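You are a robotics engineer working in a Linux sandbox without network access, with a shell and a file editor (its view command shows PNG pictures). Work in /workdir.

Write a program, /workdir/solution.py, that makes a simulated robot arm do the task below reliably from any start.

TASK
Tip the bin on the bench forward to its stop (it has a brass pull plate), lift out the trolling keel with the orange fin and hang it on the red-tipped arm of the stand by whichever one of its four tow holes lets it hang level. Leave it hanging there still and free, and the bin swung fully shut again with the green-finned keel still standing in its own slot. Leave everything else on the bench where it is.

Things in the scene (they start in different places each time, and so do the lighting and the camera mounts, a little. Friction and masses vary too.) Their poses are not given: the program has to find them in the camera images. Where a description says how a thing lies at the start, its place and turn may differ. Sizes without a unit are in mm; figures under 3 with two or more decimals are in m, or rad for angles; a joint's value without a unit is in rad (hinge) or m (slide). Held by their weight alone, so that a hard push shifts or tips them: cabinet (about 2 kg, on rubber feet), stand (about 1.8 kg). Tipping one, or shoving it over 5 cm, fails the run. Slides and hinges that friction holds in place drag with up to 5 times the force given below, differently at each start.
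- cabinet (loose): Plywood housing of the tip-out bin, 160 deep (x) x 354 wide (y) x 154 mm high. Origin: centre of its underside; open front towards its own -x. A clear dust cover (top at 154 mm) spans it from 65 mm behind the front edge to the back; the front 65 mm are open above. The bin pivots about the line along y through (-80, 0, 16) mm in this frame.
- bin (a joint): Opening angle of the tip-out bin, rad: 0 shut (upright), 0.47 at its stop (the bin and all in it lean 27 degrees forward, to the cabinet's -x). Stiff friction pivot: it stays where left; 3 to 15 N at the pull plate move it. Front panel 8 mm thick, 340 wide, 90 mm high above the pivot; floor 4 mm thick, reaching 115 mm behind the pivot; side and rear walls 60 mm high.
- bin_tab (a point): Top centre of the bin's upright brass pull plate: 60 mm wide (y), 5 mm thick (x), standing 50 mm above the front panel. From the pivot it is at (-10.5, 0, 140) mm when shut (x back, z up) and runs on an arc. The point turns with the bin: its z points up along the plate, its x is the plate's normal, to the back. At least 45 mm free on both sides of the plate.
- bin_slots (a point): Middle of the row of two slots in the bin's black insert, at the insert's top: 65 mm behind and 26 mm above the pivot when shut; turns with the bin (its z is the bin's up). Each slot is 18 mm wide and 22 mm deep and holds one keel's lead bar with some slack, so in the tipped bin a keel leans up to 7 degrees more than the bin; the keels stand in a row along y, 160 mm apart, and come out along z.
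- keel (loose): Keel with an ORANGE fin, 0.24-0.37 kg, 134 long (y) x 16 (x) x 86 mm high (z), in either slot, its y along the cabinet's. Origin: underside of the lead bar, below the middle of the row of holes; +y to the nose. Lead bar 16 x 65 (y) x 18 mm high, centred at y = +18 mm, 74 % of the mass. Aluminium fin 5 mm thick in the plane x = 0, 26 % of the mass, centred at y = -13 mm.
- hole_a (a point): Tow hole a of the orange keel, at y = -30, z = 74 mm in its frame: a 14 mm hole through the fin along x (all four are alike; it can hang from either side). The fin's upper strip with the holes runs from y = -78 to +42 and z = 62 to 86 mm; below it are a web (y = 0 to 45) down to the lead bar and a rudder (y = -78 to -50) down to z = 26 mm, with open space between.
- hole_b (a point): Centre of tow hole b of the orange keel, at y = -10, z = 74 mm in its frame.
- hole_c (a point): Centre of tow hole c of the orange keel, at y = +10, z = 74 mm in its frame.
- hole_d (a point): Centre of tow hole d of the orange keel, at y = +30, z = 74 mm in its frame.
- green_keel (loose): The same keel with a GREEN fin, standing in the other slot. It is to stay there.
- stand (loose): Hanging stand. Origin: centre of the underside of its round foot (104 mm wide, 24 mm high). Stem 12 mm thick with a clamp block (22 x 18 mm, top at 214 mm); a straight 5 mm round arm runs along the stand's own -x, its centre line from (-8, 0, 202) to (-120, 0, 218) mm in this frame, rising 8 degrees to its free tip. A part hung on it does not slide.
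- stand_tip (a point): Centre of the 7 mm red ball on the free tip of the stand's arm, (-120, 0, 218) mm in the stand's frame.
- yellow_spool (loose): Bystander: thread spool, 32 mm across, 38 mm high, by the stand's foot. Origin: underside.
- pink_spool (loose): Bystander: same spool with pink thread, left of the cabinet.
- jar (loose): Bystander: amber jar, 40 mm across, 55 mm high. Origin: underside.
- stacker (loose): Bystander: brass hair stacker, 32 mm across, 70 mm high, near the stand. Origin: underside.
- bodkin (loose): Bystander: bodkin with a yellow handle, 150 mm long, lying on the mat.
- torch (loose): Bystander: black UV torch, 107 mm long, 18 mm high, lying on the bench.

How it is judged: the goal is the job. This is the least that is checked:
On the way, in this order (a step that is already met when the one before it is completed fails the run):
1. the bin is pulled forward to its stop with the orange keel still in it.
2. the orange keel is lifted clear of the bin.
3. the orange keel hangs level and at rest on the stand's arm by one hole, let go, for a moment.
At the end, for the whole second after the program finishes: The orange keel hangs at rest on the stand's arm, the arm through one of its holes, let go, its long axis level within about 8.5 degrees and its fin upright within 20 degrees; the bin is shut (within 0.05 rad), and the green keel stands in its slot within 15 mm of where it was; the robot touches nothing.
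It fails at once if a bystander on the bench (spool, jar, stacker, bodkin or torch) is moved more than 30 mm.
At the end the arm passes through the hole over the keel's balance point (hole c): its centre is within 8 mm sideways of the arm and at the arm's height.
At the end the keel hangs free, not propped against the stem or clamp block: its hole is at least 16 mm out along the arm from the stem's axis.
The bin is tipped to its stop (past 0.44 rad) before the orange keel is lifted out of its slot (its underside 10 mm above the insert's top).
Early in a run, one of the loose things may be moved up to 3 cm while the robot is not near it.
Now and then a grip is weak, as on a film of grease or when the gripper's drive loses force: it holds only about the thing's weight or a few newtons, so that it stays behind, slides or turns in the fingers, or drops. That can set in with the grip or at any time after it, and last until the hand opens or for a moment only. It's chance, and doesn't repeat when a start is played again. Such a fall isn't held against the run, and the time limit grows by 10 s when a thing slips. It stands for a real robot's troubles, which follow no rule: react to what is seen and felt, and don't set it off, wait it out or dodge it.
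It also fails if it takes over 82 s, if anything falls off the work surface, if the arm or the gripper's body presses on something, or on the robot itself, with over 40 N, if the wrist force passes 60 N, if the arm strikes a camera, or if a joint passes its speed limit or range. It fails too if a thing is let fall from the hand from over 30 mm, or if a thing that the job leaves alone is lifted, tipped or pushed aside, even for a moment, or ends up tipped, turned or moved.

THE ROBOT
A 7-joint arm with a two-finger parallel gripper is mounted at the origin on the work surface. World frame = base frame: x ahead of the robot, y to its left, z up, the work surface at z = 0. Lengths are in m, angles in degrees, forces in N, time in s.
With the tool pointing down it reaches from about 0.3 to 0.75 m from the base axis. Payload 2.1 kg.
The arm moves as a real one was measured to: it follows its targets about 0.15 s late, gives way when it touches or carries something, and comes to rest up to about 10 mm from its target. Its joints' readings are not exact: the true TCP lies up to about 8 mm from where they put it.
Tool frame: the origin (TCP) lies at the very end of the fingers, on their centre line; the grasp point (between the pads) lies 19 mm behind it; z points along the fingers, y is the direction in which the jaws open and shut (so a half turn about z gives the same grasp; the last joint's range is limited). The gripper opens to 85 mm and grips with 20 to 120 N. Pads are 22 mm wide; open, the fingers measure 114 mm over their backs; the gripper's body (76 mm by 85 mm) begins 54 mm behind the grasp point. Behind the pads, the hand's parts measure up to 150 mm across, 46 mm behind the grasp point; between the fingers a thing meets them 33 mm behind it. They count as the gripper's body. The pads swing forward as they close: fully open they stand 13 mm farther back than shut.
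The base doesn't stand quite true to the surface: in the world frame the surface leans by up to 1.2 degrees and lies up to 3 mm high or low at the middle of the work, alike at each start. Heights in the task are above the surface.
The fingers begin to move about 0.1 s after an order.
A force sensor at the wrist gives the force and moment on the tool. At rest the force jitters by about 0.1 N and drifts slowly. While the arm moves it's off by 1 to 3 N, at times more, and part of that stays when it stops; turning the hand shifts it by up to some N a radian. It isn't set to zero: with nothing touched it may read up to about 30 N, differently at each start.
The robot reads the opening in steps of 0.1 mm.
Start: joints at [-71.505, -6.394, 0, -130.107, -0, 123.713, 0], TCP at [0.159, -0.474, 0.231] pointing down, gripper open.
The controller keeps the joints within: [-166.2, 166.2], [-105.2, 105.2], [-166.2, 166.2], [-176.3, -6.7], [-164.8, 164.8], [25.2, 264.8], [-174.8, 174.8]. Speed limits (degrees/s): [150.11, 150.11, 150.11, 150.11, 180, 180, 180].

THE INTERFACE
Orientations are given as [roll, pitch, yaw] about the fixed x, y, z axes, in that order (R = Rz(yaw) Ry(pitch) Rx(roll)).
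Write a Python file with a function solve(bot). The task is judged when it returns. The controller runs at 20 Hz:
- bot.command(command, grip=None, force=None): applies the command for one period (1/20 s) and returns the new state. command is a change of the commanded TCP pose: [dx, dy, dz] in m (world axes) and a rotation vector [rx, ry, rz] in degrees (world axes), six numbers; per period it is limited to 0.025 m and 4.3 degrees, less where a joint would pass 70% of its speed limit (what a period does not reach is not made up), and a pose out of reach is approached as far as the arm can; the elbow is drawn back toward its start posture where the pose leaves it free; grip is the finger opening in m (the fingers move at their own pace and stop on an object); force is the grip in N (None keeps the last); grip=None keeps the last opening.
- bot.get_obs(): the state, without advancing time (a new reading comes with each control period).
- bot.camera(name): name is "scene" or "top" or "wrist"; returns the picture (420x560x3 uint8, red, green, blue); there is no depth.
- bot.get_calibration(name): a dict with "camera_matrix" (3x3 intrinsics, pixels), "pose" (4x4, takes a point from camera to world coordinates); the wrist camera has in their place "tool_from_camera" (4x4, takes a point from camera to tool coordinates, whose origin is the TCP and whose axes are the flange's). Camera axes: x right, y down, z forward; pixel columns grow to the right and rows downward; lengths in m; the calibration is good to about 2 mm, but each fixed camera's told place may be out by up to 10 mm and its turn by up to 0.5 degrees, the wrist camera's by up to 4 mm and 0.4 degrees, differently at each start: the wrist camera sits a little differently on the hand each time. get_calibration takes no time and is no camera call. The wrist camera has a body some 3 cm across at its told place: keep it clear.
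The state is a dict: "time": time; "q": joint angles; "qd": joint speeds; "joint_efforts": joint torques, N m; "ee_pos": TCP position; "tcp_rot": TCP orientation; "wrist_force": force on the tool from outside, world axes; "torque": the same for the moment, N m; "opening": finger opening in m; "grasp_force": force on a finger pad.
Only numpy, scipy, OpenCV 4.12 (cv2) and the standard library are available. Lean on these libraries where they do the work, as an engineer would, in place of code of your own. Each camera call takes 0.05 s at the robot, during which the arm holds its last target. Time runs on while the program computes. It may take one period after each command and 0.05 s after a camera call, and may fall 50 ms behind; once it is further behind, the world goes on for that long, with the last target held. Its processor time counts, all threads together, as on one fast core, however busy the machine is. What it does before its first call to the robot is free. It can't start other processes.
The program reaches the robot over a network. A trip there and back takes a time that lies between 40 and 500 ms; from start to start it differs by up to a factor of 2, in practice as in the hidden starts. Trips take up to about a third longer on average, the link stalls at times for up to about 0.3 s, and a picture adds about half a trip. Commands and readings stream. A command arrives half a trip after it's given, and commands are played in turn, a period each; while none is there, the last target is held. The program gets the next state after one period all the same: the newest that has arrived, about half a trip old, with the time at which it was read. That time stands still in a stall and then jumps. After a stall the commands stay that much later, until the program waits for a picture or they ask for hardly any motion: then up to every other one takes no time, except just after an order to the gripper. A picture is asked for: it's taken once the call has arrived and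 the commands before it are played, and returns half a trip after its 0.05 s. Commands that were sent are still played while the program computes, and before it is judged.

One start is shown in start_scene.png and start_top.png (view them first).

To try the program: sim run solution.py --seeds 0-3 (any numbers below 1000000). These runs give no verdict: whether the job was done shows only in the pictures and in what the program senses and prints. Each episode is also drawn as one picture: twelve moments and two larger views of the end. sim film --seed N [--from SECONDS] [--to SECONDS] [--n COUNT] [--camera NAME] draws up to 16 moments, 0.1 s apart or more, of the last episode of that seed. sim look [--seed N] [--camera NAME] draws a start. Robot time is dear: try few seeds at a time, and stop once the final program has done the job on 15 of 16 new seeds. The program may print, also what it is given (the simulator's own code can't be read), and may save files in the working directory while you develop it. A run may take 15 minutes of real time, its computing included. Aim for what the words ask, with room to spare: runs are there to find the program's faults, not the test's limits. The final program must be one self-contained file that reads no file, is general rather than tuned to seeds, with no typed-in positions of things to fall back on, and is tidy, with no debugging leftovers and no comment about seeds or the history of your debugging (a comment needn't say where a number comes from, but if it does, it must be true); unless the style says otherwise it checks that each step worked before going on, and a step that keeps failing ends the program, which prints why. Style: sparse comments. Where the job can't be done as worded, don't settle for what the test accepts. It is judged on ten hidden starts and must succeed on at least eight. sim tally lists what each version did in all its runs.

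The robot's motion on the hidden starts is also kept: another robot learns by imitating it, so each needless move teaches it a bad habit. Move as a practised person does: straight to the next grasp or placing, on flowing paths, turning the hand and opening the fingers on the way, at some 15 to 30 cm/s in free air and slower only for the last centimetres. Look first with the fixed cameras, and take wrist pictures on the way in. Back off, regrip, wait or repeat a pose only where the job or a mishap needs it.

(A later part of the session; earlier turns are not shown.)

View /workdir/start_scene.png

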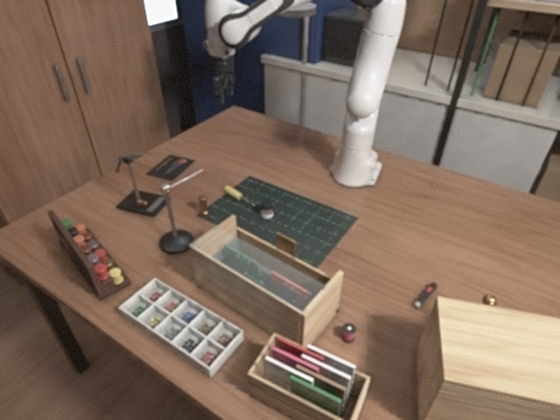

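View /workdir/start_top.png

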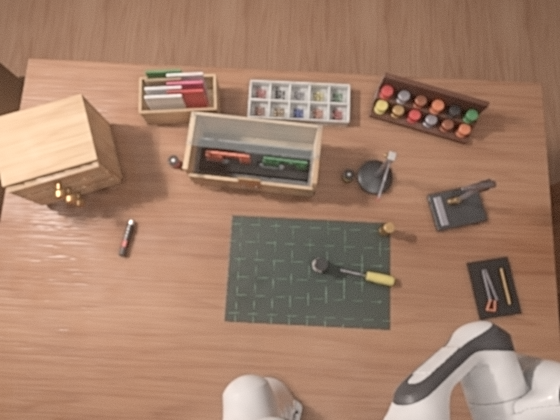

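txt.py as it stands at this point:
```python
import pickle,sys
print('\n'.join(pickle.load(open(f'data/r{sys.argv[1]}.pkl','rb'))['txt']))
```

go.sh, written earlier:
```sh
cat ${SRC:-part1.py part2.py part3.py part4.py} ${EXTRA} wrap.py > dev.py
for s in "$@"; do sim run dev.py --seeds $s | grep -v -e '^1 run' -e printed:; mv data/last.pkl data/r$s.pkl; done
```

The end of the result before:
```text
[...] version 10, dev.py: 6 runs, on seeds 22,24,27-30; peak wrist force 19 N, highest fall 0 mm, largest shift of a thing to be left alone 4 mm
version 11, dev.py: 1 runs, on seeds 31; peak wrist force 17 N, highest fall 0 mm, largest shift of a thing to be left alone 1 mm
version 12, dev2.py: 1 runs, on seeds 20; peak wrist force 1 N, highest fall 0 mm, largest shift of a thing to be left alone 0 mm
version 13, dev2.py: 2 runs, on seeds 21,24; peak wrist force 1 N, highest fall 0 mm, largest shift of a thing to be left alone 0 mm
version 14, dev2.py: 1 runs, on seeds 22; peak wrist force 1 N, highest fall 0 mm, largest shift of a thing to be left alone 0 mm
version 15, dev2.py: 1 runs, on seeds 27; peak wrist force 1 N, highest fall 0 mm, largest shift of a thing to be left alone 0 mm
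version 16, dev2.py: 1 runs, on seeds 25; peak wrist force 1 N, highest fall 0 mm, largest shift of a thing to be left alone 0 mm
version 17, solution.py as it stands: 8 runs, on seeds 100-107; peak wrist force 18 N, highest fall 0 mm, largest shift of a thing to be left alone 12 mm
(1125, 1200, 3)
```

```bash
cd /workdir && for s in 100 101 102 103 104 105 106 107; do sim look --seed $s --camera top; done
```

```text
picture: /workdir/pics/look_14.png
picture: /workdir/pics/look_15.png
picture: /workdir/pics/look_16.png
picture: /workdir/pics/look_17.png
picture: /workdir/pics/look_18.png
picture: /workdir/pics/look_19.png
picture: /workdir/pics/look_20.png
picture: /workdir/pics/look_21.png
```

```bash
cd /workdir && cat > cmp.py <<'E'
import cv2,numpy as np,sys
# usage: first_look film first_seed count
l0,f,s0,n=map(int,sys.argv[1:5]);out=[]
for i in range(n):
    a=cv2.imread(f'pics/look_{l0+i}.png');b=cv2.imread(f'pics/film_{f}_{s0+i}.png')[675:,600:]
    a=cv2.resize(a,(600,450),interpolation=cv2.INTER_CUBIC)
    g=lambda x:cv2.cvtColor(x,cv2.COLOR_BGR2GRAY)
    m=np.dstack([g(a),g(a),g(b)])
    m=cv2.resize(m[110:360,100:520],None,fx=2.2,fy=2.2,interpolation=cv2.INTER_CUBIC);cv2.putText(m,str(s0+i),(5,25),0,.9,(255,255,255),2);out.append(m)
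cv2.imwrite('t.png',np.vstack([np.hstack(out[i:i+2]) for i in range(0,n,2)]))
E
python3 cmp.py 14 59 100 8
```

View /workdir/t.png

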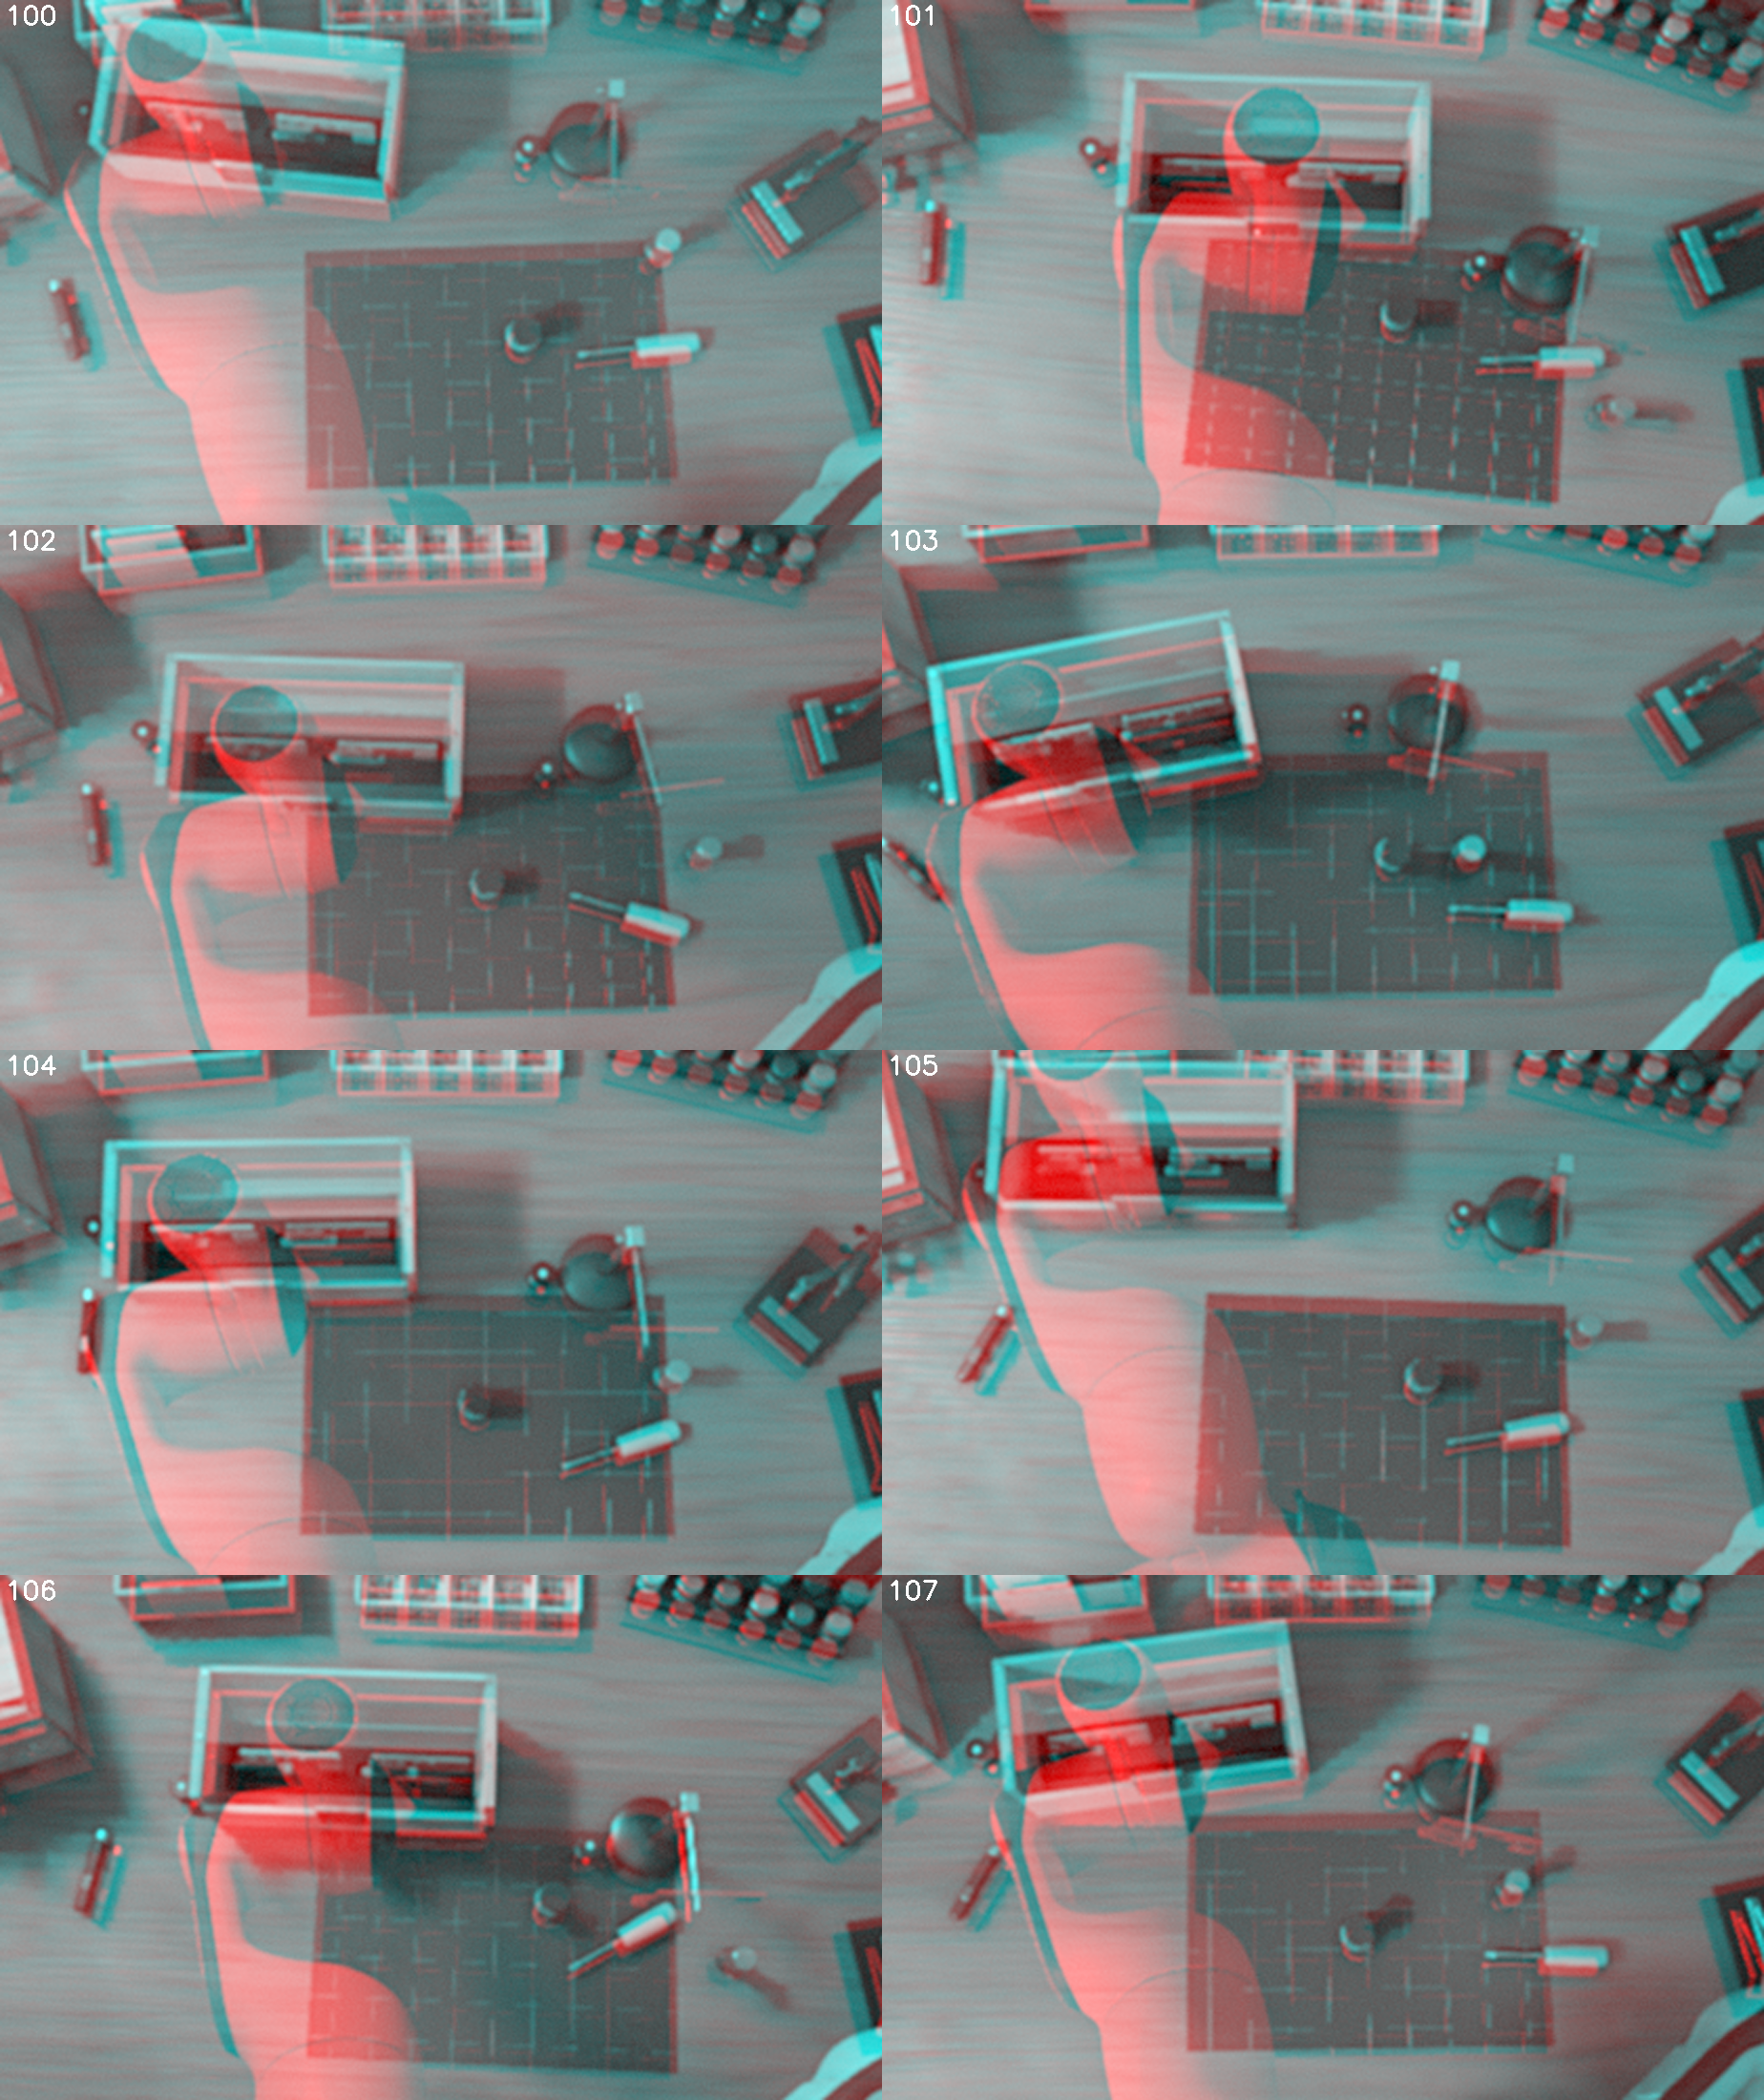

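```bash
cd /workdir && for s in 100 101 102 103 104 105 106 107; do sim film --seed $s --camera top --n 2; done; python3 -c "
import cv2,glob,os;f=max(glob.glob('pics/part*'),key=os.path.getmtime);print(f,cv2.imread(f).shape)"
```

```text
picture: /workdir/pics/part_5_100.png
picture: /workdir/pics/part_6_101.png
picture: /workdir/pics/part_7_102.png
picture: /workdir/pics/part_8_103.png
picture: /workdir/pics/part_9_104.png
picture: /workdir/pics/part_10_105.png
picture: /workdir/pics/part_11_106.png
picture: /workdir/pics/part_12_107.png
pics/part_12_107.png (450, 1200, 3)
```

```bash
cd /workdir && cat > cmp.py <<'E'
import cv2,numpy as np,sys,glob,os
out=[]
for s in sys.argv[1:]:
    im=cv2.imread(max(glob.glob(f'pics/part_*_{s}.png'),key=os.path.getmtime));a,b=im[:,:600],im[:,600:]
    g=lambda x:cv2.cvtColor(x,cv2.COLOR_BGR2GRAY)
    m=np.dstack([g(a),g(a),g(b)])
    m=cv2.resize(m[110:350,110:510],None,fx=2.1,fy=2.1,interpolation=cv2.INTER_CUBIC);cv2.putText(m,s,(5,25),0,.9,(255,255,255),2);out.append(m)
cv2.imwrite('t.png',np.vstack([np.hstack(out[i:i+2]) for i in range(0,len(out),2)]))
E
python3 cmp.py 100 101 102 103 104 105 106 107
```

View /workdir/t.png

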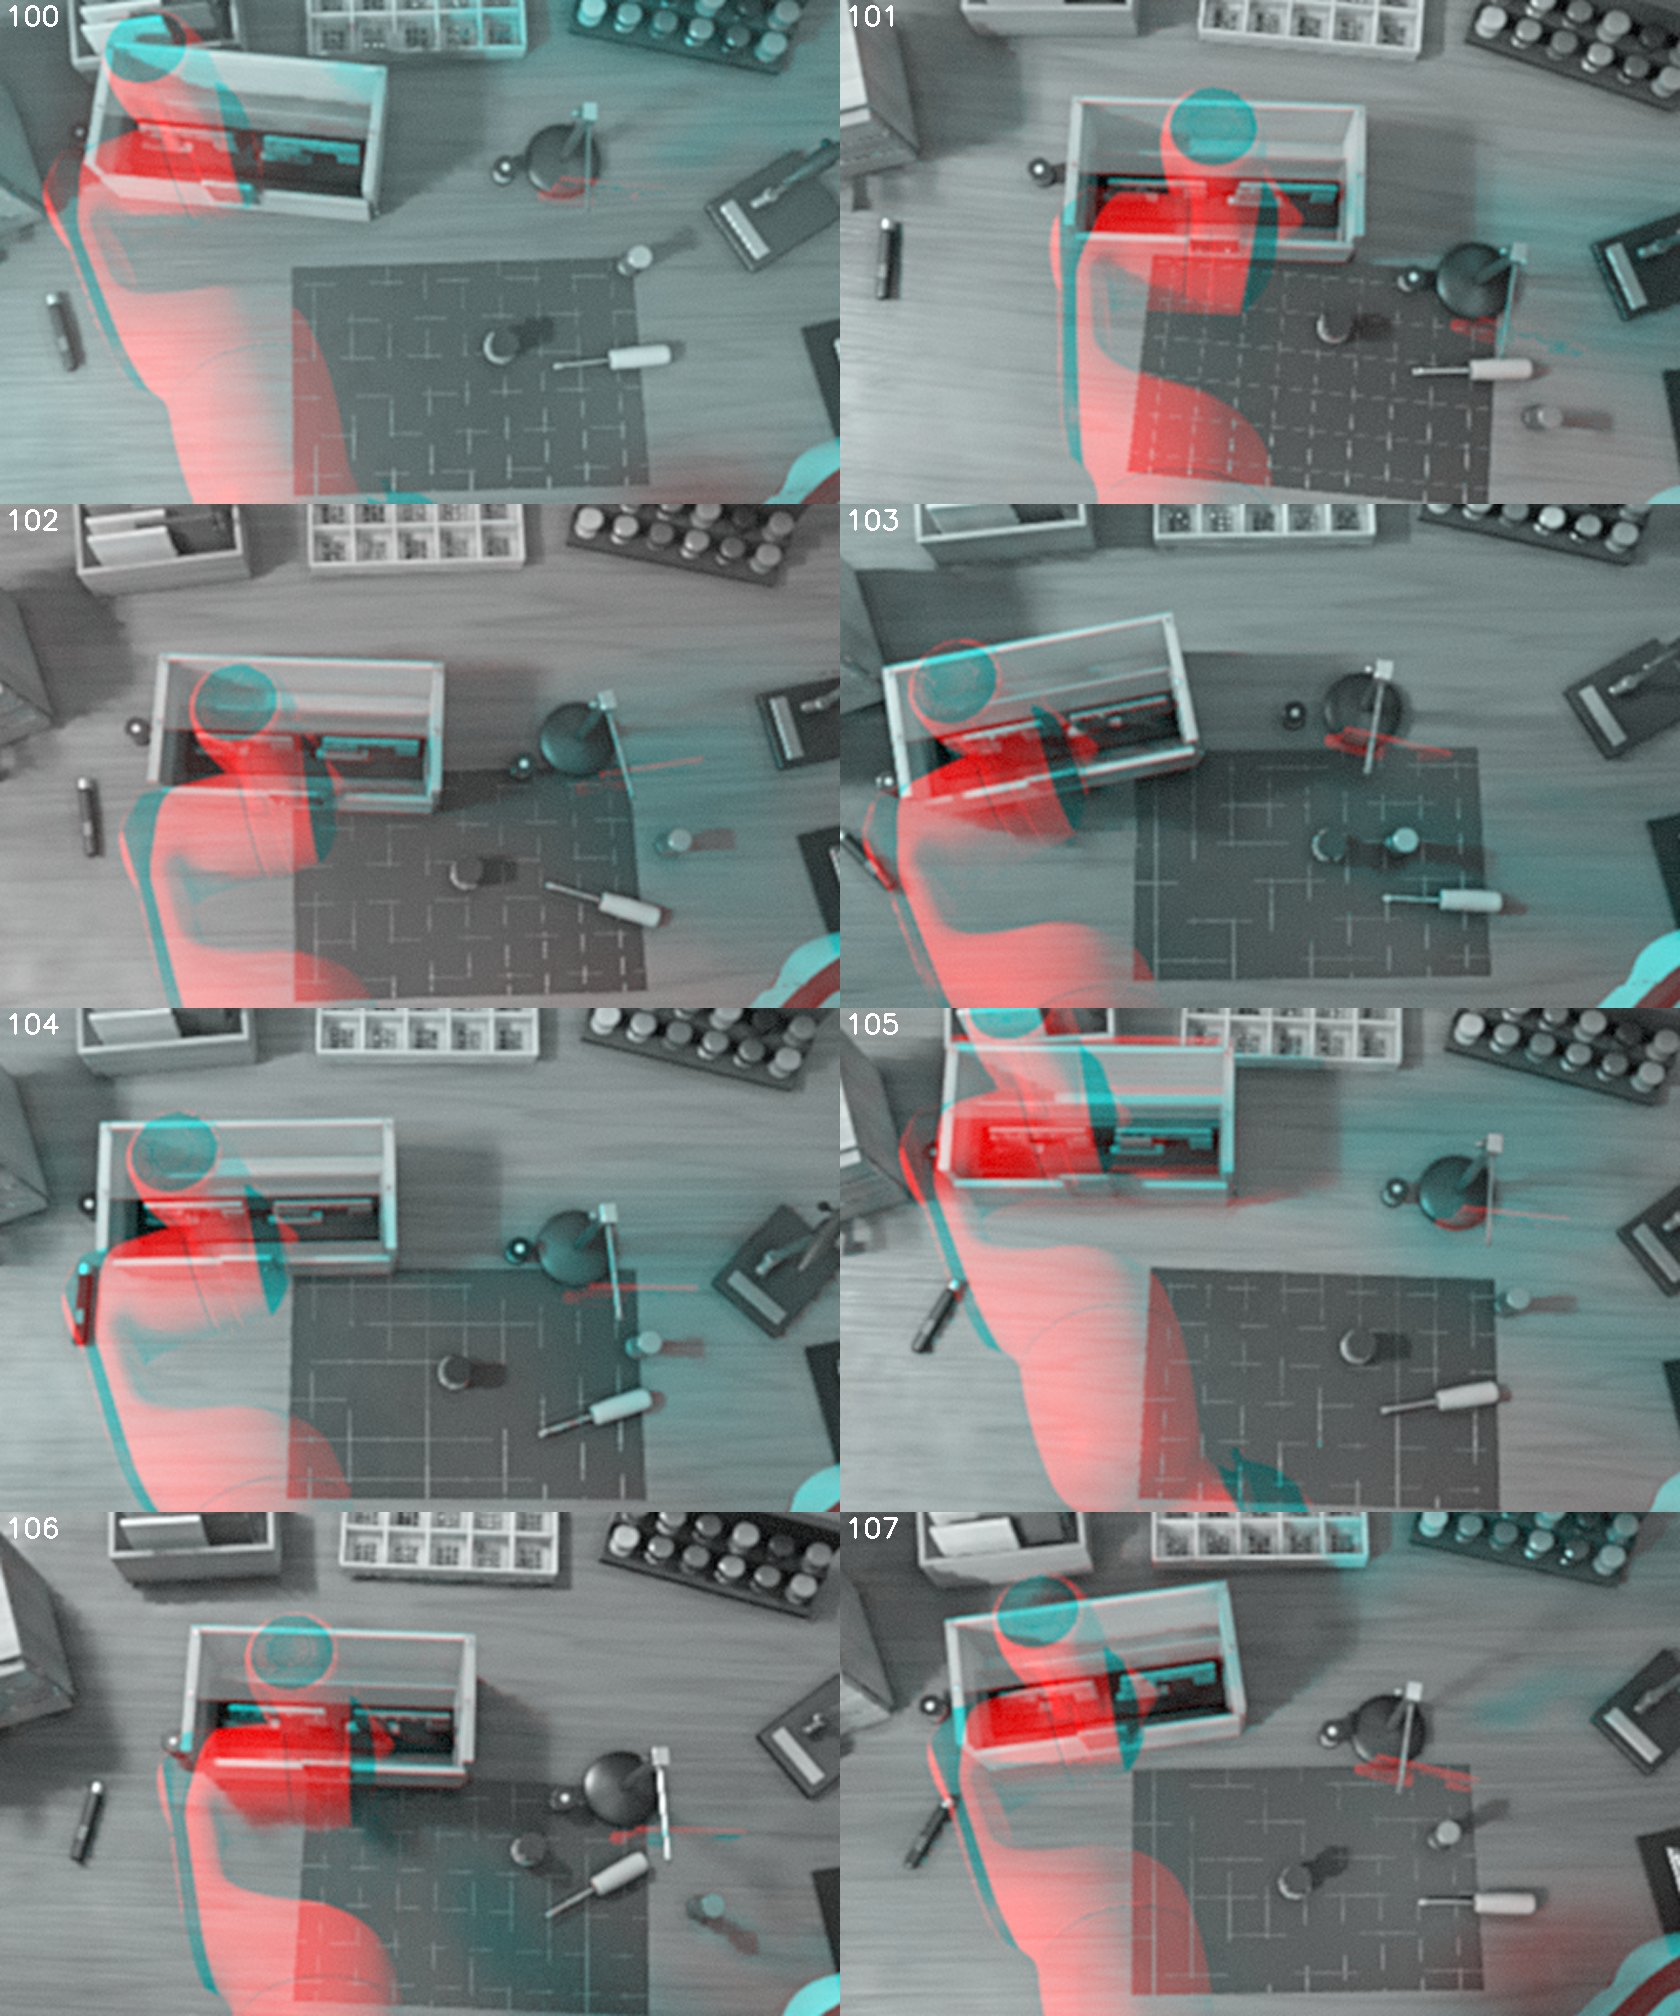

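```bash
cd /workdir && bash go.sh 105; python3 txt.py 105 | grep -v '^    \['
```

```text
seed 105: ran (28.94 s, 0.06 s of it while the program computed)
  peaks (forces smoothed over 0.04 s; joint_speed as a share of its limit): {'wrist_N': 17.69, 'joint_speed': 0.33}
    cab [686.9 198.1   9.6  -0.3  -0.2   1.3] -1 [-7.1 -2.4  9.6 -0.3 -0.2  1.3] 0.72
    swung 0.07 0.558 run 12.7 12.8 slide 0.0 False 8.4
    keel [-2.5  4.2  0.9  0.3 -1.8 -0. ] 0.92 roll 0.16
    at [ 1.   2.6 -2.8 -0.6  0.2  0. ] [  17.   17.   -6. -126.  -42.  162.  141.]
    stand [ 631.  -266.     0.     0.     0.    -7.5] [-0.   0.   0.   0.   0.   1.5]
    grasp 3.6 80 [ 0.7  0.  -4.9  0.  -0.4  0. ]
      held 0.86 [ 0.5 -3.9  0.1 -0.1 -0.2 -0.3] [-21.6  -3.9 -20.7]
    ball [ 507.5 -268.2  227.6    0.     0.    -7.4] [array([-0., -0.])] [-65.8  11.8   4.1]
      held 0.86 [ 0.4 -3.9 -0.1 -0.1 -0.1 -0.3] [-21.7  -3.9 -20.9]
    ball [ 509.7 -271.   222.8    0.     0.    -7. ] [array([ 0.3, -1.1]), array([-0. ,  0.1])] [-27.9   3.6   5.7]
    seat seated 19.8 [32.4 -0.1 -3.2] [-0.4  1.7  3.3]
    hung [ 3.4  0.   2.1  0.2 -4.1  1.1] 0.67 [-0.1 -4.1 -5.9]
    swung 0.07 0.434 run 2.4 7.3 slide 0.004 True 26.0
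    end slide 0.004
    Done: the keel hangs on the stand and the bin is shut.
seed 105 drawn, picture: /workdir/pics/film_60_105.png
    -0.095 -0.086 0.2 4 [ 0.2  0.3 -0.3] [0.6 0.2 2.8]
    -0.053 -0.085 0.2 -1 [0.2 0.2 0.4] [0.4 0.2 3.8]
    -0.002 -0.079 0.9 23 [0.9 0.3 0.2] [0.5 0.2 2.6]
    0.049 -0.038 0.3 51 [0.4 0.4 0.7] [0.4 0.2 1.8]
    0.1 0.02 0.3 52 [0.3 0.3 0.5] [0.3 0.3 3.5]
    0.152 0.074 4.0 -2 [ 3.8 -0.7  3.9] [0.6 0.3 6.6]
    0.215 0.075 6.4 3 [ 6.2 -0.   2.4] [ 0.4 -0.1  6.9]
    0.278 0.079 10.9 0 [10.6  0.   3.3] [ 0.1 -0.4  7.3]
    0.344 0.083 12.7 9 [12.2 -0.8  6.5] [-0.1 -0.7  7.8]
    0.414 0.107 12.7 29 [11.7 -1.6 10.4] [-0.2 -0.9  8. ]
      slide -0.0005
    0.485 0.196 12.5 44 [10.2 -0.9 12.5] [-0.2 -1.2  7.7]
    0.56 0.227 12.4 18 [ 9.6 -0.8 13.4] [-0.2 -0.8  7.4]
    0.629 0.265 12.8 50 [ 9.4 -1.4 14.1] [-0.2 -0.5  7.5]
    0.681 0.335 13.7 40 [ 9.3 -1.6 14.9] [-0.4 -0.9  7.4]
    0.712 0.384 13.7 39 [ 8.7 -1.2 14.9] [-0.5 -1.2  7.1]
    0.739 0.433 13.5 37 [ 8.2 -1.  14.3] [-0.6 -1.4  6.6]
    0.748 0.448 13.2 32 [ 7.6 -0.8 14.6] [-0.5 -1.4  6.5]
      slide 0.0
    0.76 0.503 13.5 21 [ 7.8 -1.  13.9] [-0.5 -1.5  5.7]
    0.769 0.51 13.2 13 [ 7.4 -0.7 13.6] [-0.5 -1.5  5.6]
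    0.778 0.515 12.9 8 [ 7.3 -0.7 13.3] [-0.6 -1.5  5.6]
    0.787 0.518 13.1 6 [ 7.  -0.9 14.1] [-0.5 -1.6  5.6]
    0.796 0.52 13.3 7 [ 6.9 -1.1 14.7] [-0.5 -1.6  5.6]
    0.805 0.524 13.3 11 [ 6.8 -0.8 14.7] [-0.5 -1.6  5.6]
    0.814 0.531 13.1 18 [ 6.3 -1.  15.3] [-0.6 -1.6  5.5]
    0.823 0.538 13.0 22 [ 6.  -1.1 15.3] [-0.6 -1.6  5.4]
    0.832 0.548 13.2 23 [ 5.5 -1.2 16.4] [-0.6 -1.6  5.4]
    0.841 0.558 12.8 27 [ 5.6 -1.3 15.2] [-0.7 -1.7  5.4]
      slide 0.0
    -0.095 -0.087 -0.3 -8 [ 1.7  0.1 -2.2] [-1.1  0.5  5.6]
    -0.05 -0.087 0.4 -1 [ 1.1 -0.  -2.5] [-1.1  0.5  5.7]
    0.025 -0.087 0.4 0 [ 0.4 -0.  -1.4] [-1.1  0.4  5.8]
    0.1 -0.088 2.5 4 [ 0.4  0.4 -5.4] [-1.   0.2  5.2]
    0.175 -0.071 4.3 45 [-0.8  1.1 -7. ] [-0.7  0.4  4.4]
    0.25 0.001 3.9 79 [-1.1  0.6 -6.6] [-0.4  0.4  4.6]
    0.325 0.079 3.2 72 [-0.8  0.8 -6.5] [-0.2  0.   4.5]
    0.4 0.155 2.6 70 [-0.9  0.4 -5.7] [-0.1 -0.   5.1]
    0.475 0.232 1.8 70 [-0.4  0.4 -5.9] [-0.1  0.2  5.8]
    0.537 0.308 2.4 69 [-1.5  0.1 -5.4] [0.  0.1 6.5]
    0.573 0.384 1.8 67 [-1.4  0.8 -4.6] [-0.   0.2  7.2]
      slide 0.004
    0.572 0.427 6.9 16 [-6.9  0.1 -0.9] [0.1 0.8 8.2]
      slide None
      slide None
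```

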